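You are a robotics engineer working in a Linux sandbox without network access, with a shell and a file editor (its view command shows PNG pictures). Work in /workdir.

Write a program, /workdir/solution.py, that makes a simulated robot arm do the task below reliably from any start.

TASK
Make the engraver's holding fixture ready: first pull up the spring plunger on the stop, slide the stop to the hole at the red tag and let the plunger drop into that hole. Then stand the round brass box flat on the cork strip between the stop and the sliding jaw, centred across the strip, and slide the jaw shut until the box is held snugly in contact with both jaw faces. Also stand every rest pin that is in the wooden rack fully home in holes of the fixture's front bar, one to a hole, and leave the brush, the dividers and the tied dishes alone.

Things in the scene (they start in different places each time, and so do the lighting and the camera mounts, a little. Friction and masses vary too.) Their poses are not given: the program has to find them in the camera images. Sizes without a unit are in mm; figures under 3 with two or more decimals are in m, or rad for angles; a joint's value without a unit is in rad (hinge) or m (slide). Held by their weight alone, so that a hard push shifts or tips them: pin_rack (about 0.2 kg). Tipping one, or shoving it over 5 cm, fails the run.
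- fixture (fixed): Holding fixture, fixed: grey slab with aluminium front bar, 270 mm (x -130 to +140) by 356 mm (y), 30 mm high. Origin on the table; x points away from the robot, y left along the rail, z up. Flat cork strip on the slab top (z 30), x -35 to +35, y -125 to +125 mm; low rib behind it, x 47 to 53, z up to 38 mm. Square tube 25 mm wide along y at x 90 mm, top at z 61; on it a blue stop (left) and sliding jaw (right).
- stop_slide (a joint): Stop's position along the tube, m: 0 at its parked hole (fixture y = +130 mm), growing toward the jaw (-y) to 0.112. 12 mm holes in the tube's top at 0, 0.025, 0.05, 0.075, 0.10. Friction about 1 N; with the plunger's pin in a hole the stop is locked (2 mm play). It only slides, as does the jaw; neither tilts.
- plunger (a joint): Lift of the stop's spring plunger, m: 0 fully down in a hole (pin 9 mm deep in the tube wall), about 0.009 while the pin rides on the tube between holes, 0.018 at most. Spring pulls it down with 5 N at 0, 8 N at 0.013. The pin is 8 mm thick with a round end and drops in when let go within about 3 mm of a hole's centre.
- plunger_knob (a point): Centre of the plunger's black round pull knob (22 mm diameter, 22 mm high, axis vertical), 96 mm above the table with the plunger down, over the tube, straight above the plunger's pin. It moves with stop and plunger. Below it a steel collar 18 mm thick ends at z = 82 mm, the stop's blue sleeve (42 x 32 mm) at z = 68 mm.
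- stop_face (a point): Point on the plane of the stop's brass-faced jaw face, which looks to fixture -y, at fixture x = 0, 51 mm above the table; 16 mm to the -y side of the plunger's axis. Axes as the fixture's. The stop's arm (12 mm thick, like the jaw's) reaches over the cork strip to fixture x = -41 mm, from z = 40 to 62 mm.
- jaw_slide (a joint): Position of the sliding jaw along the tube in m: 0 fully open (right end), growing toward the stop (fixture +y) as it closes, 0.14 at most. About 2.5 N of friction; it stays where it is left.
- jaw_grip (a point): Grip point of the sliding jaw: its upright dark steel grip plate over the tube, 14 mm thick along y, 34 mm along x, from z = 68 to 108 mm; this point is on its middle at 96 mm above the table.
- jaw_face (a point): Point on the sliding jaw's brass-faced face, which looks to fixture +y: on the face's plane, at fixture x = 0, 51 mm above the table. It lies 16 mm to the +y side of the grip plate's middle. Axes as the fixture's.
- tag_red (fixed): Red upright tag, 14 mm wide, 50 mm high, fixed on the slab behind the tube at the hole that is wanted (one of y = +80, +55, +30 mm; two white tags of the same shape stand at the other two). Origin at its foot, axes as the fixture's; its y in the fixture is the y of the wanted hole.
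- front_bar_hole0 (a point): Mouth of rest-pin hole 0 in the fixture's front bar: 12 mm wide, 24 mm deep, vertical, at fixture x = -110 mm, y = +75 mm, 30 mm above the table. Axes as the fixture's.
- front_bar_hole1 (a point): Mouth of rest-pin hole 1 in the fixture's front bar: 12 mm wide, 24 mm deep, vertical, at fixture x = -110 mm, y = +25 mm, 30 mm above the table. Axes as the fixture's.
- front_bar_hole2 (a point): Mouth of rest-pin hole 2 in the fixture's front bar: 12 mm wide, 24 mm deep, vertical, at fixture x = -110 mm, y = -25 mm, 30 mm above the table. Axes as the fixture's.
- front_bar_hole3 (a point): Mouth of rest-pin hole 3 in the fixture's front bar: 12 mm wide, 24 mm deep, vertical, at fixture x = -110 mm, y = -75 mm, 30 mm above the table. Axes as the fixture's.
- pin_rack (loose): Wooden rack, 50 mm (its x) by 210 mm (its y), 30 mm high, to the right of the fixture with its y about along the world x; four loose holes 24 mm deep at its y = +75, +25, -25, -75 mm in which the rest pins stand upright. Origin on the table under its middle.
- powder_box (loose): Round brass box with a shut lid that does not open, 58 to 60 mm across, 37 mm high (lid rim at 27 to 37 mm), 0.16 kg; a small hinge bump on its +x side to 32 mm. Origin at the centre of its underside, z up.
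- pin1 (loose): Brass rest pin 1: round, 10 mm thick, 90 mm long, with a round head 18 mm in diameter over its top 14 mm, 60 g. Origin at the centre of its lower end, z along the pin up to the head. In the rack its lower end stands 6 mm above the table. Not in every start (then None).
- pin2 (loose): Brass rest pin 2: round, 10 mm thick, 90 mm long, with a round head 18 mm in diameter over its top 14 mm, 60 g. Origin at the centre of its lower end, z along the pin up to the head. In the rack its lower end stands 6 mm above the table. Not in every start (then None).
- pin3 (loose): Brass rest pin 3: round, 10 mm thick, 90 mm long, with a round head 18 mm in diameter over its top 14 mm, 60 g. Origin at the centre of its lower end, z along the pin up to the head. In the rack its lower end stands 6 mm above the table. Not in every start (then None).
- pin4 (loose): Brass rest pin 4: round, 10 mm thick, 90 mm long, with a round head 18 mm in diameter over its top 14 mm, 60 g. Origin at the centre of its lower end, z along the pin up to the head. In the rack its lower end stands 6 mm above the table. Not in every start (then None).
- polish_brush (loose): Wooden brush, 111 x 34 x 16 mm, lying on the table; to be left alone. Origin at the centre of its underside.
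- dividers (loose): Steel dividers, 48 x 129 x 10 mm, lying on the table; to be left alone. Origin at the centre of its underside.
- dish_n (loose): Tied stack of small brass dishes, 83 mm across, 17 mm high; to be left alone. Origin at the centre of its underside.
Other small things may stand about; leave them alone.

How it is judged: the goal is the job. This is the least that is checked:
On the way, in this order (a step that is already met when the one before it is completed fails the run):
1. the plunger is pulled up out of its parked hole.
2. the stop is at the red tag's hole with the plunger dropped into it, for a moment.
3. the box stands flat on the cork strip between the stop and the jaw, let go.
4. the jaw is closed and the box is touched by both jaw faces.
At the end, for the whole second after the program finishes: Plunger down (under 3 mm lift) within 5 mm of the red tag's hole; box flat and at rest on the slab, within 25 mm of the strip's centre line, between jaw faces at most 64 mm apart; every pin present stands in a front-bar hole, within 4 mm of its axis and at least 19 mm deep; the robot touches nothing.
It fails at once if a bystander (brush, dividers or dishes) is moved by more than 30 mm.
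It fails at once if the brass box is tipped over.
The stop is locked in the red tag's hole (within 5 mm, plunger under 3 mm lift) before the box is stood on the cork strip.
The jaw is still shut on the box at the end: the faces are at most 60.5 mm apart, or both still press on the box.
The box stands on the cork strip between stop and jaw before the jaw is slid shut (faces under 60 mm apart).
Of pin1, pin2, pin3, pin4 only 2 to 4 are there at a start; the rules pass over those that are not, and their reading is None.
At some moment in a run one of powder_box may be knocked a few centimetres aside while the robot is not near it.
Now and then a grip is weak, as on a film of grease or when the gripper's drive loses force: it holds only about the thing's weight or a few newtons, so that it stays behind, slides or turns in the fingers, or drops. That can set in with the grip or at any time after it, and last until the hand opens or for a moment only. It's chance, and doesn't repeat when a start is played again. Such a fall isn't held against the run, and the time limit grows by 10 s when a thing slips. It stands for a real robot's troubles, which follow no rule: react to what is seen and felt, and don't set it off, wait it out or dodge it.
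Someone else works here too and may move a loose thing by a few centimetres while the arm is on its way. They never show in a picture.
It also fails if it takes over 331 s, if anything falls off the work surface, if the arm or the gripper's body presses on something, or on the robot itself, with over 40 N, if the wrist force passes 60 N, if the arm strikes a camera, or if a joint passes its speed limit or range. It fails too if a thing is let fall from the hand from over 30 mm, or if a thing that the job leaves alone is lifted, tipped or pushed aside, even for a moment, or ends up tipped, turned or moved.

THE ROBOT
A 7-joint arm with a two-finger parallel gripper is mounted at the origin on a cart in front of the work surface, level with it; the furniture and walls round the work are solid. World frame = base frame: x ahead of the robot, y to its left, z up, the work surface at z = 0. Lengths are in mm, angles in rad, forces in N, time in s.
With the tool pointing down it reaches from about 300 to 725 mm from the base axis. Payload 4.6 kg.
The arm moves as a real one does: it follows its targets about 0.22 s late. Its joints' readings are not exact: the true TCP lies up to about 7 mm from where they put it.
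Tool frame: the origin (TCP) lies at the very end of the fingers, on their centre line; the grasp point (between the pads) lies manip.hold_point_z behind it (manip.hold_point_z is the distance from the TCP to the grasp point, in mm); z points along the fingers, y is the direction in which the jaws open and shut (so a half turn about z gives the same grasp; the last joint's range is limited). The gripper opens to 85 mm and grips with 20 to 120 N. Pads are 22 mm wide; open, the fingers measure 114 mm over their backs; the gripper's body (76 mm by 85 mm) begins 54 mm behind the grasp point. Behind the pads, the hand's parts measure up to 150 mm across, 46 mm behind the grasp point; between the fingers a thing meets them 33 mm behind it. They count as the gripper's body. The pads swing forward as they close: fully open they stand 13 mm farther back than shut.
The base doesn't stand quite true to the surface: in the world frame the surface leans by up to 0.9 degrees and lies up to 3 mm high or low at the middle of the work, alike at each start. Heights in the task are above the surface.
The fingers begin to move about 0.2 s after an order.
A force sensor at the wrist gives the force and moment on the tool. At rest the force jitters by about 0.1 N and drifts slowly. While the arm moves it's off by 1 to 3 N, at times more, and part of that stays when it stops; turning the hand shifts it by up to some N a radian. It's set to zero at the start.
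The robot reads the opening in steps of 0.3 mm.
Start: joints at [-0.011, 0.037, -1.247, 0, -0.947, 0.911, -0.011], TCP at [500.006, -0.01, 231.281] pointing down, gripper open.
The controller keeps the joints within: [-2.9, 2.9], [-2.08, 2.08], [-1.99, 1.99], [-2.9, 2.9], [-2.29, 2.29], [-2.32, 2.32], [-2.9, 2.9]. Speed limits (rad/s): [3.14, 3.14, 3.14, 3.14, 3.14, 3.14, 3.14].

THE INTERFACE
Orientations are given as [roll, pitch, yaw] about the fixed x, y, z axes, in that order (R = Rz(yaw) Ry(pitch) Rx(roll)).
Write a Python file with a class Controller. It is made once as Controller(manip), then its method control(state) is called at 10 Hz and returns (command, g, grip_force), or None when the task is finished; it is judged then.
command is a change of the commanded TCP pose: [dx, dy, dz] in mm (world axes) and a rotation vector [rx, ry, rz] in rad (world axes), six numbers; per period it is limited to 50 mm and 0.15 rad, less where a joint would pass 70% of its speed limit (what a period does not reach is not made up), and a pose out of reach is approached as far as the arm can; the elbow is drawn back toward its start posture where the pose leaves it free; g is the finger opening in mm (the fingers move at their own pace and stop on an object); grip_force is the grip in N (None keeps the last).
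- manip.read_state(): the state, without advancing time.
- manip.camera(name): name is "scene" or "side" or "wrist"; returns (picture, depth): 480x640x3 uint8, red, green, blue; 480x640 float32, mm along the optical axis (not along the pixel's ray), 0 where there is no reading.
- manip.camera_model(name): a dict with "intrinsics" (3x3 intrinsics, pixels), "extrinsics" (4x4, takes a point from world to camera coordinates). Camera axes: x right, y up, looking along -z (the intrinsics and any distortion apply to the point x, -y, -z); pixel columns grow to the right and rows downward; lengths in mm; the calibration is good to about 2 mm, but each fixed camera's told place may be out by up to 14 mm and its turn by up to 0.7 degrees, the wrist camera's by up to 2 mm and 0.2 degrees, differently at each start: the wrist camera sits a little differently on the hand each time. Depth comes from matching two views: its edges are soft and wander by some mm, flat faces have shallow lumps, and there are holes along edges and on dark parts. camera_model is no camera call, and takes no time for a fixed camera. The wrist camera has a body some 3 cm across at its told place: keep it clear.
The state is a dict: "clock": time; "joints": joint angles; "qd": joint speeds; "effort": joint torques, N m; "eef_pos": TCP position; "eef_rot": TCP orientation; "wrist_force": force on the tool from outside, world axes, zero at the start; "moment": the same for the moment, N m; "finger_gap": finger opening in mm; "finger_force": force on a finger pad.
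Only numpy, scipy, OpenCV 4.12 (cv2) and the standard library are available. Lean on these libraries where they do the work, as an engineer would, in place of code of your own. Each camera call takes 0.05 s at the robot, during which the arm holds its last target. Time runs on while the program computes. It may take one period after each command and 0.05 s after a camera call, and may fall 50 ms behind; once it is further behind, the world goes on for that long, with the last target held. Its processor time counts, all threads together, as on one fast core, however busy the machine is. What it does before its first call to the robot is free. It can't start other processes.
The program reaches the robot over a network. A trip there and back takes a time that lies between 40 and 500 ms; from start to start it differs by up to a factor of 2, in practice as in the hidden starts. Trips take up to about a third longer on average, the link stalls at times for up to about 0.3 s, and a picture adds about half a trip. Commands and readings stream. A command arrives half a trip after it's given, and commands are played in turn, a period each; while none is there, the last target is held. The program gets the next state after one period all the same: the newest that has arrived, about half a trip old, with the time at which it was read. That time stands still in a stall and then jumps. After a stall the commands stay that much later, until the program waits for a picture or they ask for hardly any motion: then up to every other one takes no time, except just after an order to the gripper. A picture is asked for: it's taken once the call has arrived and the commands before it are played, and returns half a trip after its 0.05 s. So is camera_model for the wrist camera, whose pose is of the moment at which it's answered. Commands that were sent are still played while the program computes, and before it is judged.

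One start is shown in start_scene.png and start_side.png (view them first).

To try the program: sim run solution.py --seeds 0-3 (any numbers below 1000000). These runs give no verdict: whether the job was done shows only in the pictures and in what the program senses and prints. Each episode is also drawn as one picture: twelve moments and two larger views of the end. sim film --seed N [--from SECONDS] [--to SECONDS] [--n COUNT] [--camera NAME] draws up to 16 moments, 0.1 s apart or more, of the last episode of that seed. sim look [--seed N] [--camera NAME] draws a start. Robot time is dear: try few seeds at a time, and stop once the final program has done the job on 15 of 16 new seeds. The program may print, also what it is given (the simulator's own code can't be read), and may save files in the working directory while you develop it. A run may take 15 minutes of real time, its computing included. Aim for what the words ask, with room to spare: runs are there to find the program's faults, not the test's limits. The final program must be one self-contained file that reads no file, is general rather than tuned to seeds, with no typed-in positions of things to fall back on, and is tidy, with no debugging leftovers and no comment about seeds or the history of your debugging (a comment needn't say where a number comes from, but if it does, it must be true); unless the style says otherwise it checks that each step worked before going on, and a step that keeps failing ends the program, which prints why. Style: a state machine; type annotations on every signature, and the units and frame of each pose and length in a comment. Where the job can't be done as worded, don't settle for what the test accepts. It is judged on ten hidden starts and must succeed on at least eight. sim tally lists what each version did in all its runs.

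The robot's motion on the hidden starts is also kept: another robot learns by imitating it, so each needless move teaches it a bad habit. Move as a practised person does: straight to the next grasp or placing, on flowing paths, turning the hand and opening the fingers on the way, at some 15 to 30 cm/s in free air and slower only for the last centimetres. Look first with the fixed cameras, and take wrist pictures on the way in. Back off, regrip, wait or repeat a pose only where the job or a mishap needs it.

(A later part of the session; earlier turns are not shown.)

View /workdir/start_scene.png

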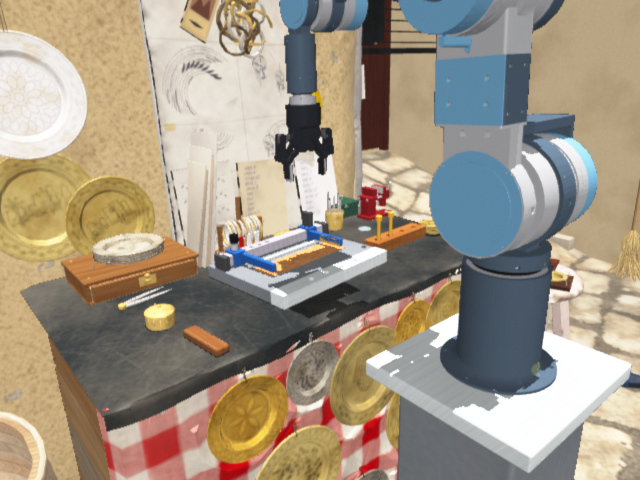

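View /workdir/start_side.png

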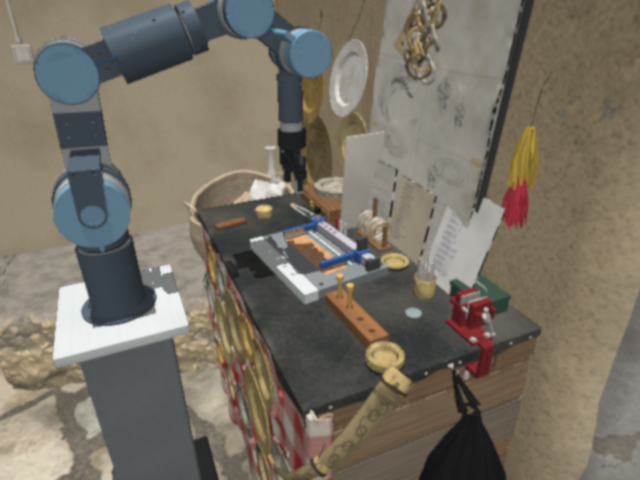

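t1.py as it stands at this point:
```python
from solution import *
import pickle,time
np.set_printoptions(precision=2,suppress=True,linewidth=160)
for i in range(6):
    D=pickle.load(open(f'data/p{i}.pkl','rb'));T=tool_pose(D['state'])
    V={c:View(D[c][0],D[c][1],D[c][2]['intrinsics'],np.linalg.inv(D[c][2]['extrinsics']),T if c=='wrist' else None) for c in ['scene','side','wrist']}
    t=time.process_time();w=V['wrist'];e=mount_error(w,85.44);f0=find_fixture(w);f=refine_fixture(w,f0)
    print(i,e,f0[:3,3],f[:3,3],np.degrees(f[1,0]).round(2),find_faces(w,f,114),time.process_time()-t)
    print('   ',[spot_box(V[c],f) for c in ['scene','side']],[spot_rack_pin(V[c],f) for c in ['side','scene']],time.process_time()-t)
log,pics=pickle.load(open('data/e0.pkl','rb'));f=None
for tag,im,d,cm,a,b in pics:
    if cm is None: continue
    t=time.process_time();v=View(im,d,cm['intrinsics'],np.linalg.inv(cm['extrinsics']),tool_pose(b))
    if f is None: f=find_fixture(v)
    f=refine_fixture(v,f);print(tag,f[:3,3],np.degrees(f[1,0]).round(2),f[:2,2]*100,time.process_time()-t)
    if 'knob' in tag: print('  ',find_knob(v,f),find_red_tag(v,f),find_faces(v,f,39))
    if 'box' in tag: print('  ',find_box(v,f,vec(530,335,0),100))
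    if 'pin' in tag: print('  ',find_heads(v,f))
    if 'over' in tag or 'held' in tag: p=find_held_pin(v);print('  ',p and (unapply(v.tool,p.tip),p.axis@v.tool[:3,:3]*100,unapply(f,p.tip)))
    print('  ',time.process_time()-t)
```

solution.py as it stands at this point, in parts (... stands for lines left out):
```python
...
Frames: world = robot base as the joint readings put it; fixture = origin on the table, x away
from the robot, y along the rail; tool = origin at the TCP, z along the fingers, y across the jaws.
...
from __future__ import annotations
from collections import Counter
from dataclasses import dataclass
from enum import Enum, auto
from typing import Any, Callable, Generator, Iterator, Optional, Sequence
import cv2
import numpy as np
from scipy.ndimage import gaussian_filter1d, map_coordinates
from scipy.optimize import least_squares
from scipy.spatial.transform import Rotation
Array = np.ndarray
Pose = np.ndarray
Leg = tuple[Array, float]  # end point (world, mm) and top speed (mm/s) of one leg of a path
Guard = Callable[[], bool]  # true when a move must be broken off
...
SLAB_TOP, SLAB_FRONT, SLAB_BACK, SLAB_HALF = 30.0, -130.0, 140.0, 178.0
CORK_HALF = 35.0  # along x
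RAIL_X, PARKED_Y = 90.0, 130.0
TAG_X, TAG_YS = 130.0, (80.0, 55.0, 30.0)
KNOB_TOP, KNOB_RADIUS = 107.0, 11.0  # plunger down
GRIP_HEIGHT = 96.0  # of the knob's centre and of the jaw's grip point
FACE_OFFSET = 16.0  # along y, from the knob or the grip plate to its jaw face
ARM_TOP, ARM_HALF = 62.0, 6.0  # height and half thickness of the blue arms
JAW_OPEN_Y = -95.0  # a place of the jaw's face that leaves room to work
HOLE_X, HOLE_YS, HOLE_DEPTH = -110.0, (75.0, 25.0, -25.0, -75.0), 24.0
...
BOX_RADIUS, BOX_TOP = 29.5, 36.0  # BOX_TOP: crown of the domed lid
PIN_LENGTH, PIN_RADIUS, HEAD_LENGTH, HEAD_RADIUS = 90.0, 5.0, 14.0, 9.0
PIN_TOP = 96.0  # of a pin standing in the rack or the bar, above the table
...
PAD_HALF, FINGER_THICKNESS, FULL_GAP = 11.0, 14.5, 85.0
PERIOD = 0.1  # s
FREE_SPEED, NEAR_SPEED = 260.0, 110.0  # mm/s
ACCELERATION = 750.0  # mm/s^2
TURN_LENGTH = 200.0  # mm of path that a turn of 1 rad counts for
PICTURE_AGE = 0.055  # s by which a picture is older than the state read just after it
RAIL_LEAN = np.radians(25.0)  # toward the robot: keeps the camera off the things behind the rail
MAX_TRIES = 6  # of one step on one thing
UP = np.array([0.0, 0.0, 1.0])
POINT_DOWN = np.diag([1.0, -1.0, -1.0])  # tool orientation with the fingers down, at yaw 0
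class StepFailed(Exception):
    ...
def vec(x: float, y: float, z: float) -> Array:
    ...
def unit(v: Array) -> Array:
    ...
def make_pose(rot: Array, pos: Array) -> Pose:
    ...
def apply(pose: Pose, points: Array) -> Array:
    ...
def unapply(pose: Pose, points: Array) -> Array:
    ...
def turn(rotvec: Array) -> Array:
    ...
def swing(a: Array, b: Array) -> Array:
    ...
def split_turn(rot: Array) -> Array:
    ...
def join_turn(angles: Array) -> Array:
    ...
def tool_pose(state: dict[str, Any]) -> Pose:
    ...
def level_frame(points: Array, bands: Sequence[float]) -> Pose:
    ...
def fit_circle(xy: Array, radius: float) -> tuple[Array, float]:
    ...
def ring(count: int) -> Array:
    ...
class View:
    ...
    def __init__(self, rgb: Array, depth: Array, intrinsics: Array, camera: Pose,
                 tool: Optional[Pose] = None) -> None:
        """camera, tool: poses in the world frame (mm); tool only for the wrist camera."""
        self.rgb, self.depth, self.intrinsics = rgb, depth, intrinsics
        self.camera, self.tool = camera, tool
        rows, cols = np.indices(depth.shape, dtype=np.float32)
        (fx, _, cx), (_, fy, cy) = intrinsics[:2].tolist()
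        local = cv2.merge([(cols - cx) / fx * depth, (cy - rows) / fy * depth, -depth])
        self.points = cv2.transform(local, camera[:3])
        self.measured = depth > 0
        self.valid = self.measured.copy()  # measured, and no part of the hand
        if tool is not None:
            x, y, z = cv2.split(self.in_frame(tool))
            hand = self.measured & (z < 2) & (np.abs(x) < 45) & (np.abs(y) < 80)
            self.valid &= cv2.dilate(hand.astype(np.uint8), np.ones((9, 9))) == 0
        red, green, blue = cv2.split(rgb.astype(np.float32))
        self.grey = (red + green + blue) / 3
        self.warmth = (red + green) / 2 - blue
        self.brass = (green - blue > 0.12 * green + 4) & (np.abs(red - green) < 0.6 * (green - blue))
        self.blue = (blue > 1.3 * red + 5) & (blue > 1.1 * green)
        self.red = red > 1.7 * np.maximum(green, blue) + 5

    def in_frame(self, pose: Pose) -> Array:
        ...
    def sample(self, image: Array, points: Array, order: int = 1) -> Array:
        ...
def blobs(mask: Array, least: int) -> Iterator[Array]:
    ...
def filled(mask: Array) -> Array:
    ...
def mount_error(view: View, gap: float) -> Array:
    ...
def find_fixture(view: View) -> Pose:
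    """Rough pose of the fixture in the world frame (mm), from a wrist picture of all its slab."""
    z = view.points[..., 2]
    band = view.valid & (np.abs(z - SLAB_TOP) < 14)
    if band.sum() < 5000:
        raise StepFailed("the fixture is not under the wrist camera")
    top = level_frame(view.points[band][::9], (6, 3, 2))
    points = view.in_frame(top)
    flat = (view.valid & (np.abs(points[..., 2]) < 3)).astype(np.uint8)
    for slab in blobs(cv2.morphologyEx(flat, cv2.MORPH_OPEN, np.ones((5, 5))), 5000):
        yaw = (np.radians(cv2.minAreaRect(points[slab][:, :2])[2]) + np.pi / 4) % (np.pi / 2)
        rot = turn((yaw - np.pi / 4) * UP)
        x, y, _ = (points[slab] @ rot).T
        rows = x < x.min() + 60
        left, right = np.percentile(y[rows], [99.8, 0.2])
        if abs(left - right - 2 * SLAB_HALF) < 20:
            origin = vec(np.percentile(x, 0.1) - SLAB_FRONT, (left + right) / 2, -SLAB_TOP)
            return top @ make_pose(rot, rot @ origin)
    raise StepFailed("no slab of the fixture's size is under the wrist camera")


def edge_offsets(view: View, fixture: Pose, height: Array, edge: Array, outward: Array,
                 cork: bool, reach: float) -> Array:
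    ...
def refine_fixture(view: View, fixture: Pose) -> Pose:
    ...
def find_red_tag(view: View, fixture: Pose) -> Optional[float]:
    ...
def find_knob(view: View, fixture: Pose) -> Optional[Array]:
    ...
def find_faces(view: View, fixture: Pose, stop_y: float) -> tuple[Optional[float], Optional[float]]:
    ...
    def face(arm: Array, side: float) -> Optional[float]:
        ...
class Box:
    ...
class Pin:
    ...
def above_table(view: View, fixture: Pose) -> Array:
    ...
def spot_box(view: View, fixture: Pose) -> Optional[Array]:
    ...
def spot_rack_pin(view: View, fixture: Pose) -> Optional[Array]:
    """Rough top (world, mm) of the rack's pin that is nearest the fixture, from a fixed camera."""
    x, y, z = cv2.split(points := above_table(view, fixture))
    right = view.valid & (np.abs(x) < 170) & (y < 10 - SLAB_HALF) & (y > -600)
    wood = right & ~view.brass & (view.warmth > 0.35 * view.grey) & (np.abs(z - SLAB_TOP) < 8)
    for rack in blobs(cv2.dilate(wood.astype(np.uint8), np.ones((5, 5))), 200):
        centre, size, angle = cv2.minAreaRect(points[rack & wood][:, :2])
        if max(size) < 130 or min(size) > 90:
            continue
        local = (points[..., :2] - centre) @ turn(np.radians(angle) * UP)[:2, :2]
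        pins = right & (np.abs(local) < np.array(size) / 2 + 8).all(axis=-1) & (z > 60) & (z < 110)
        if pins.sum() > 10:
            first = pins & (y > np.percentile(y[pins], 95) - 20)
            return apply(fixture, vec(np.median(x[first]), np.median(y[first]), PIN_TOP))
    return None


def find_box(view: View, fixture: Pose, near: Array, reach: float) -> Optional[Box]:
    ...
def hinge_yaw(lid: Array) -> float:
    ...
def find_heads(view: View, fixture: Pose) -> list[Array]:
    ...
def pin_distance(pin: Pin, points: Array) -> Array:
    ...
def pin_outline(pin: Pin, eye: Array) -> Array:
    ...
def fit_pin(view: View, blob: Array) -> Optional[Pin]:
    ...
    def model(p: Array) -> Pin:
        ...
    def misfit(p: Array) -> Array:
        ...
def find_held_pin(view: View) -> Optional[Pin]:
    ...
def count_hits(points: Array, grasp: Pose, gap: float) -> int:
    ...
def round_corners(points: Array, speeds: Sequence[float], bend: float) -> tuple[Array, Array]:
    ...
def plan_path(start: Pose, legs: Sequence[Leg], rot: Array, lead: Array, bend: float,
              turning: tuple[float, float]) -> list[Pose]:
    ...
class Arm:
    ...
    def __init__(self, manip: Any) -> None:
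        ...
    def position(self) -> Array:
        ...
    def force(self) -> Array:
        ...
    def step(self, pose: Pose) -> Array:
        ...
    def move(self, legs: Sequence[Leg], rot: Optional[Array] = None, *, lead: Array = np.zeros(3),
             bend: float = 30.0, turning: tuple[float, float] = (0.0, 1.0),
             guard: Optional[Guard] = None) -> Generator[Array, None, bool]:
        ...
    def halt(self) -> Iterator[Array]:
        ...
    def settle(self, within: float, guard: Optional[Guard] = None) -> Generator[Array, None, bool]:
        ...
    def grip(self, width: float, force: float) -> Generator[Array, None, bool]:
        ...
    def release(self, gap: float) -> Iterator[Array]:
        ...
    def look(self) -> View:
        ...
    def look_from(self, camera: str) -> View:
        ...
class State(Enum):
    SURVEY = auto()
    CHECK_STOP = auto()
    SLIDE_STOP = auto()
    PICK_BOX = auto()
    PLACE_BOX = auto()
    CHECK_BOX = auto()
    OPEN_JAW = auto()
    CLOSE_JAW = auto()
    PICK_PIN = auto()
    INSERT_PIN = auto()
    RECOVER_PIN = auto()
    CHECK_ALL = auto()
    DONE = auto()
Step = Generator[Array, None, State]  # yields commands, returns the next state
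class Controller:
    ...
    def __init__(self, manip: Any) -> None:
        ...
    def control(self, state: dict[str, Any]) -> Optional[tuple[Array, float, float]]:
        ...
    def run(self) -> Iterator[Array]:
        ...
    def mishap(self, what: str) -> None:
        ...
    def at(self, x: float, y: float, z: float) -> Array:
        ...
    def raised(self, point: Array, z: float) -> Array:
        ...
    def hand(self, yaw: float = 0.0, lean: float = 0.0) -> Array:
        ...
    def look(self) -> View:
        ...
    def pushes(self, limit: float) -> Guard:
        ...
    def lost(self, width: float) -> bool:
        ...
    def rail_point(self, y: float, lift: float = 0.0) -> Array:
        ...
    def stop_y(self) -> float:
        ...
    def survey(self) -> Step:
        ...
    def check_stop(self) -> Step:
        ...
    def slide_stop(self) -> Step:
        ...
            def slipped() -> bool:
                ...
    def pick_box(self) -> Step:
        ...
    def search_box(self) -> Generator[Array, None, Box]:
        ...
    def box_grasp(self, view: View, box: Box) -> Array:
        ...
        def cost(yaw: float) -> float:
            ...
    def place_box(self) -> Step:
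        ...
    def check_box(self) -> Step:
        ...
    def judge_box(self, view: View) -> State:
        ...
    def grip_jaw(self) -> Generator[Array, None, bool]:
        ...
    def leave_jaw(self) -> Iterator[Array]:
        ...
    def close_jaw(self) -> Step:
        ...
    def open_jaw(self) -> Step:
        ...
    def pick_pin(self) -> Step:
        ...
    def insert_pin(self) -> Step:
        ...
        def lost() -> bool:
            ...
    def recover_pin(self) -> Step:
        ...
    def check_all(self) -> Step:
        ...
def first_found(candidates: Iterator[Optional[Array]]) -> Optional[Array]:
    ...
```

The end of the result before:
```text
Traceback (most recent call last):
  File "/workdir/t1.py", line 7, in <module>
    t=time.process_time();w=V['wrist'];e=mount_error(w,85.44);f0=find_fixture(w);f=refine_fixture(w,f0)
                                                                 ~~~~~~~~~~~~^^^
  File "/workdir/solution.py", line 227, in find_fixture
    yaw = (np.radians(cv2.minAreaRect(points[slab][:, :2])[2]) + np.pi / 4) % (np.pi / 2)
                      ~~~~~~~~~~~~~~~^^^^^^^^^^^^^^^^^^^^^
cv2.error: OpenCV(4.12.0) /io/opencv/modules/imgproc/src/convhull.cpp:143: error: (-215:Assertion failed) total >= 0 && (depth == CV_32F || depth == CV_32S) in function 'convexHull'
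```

```bash
cd /workdir; sed -i 's/cv2.minAreaRect(points\[slab\]\[:, :2\])/cv2.minAreaRect(np.float32(points[slab][:, :2]))/; s/cv2.minAreaRect(points\[rack & wood\]\[:, :2\])/cv2.minAreaRect(np.float32(points[rack \& wood][:, :2]))/; s/(_, fy, cy) = intrinsics\[:2\].tolist()/(_, fy, cy) = intrinsics[:2].tolist()/' solution.py; python3 t1.py
```

```text
Traceback (most recent call last):
  File "/workdir/t1.py", line 7, in <module>
    t=time.process_time();w=V['wrist'];e=mount_error(w,85.44);f0=find_fixture(w);f=refine_fixture(w,f0)
                                                                 ~~~~~~~~~~~~^^^
  File "/workdir/solution.py", line 227, in find_fixture
    yaw = (np.radians(cv2.minAreaRect(np.float32(points[slab][:, :2]))[2]) + np.pi / 4) % (np.pi / 2)
                      ~~~~~~~~~~~~~~~^^^^^^^^^^^^^^^^^^^^^^^^^^^^^^^^^
cv2.error: OpenCV(4.12.0) /io/opencv/modules/imgproc/src/convhull.cpp:143: error: (-215:Assertion failed) total >= 0 && (depth == CV_32F || depth == CV_32S) in function 'convexHull'
```

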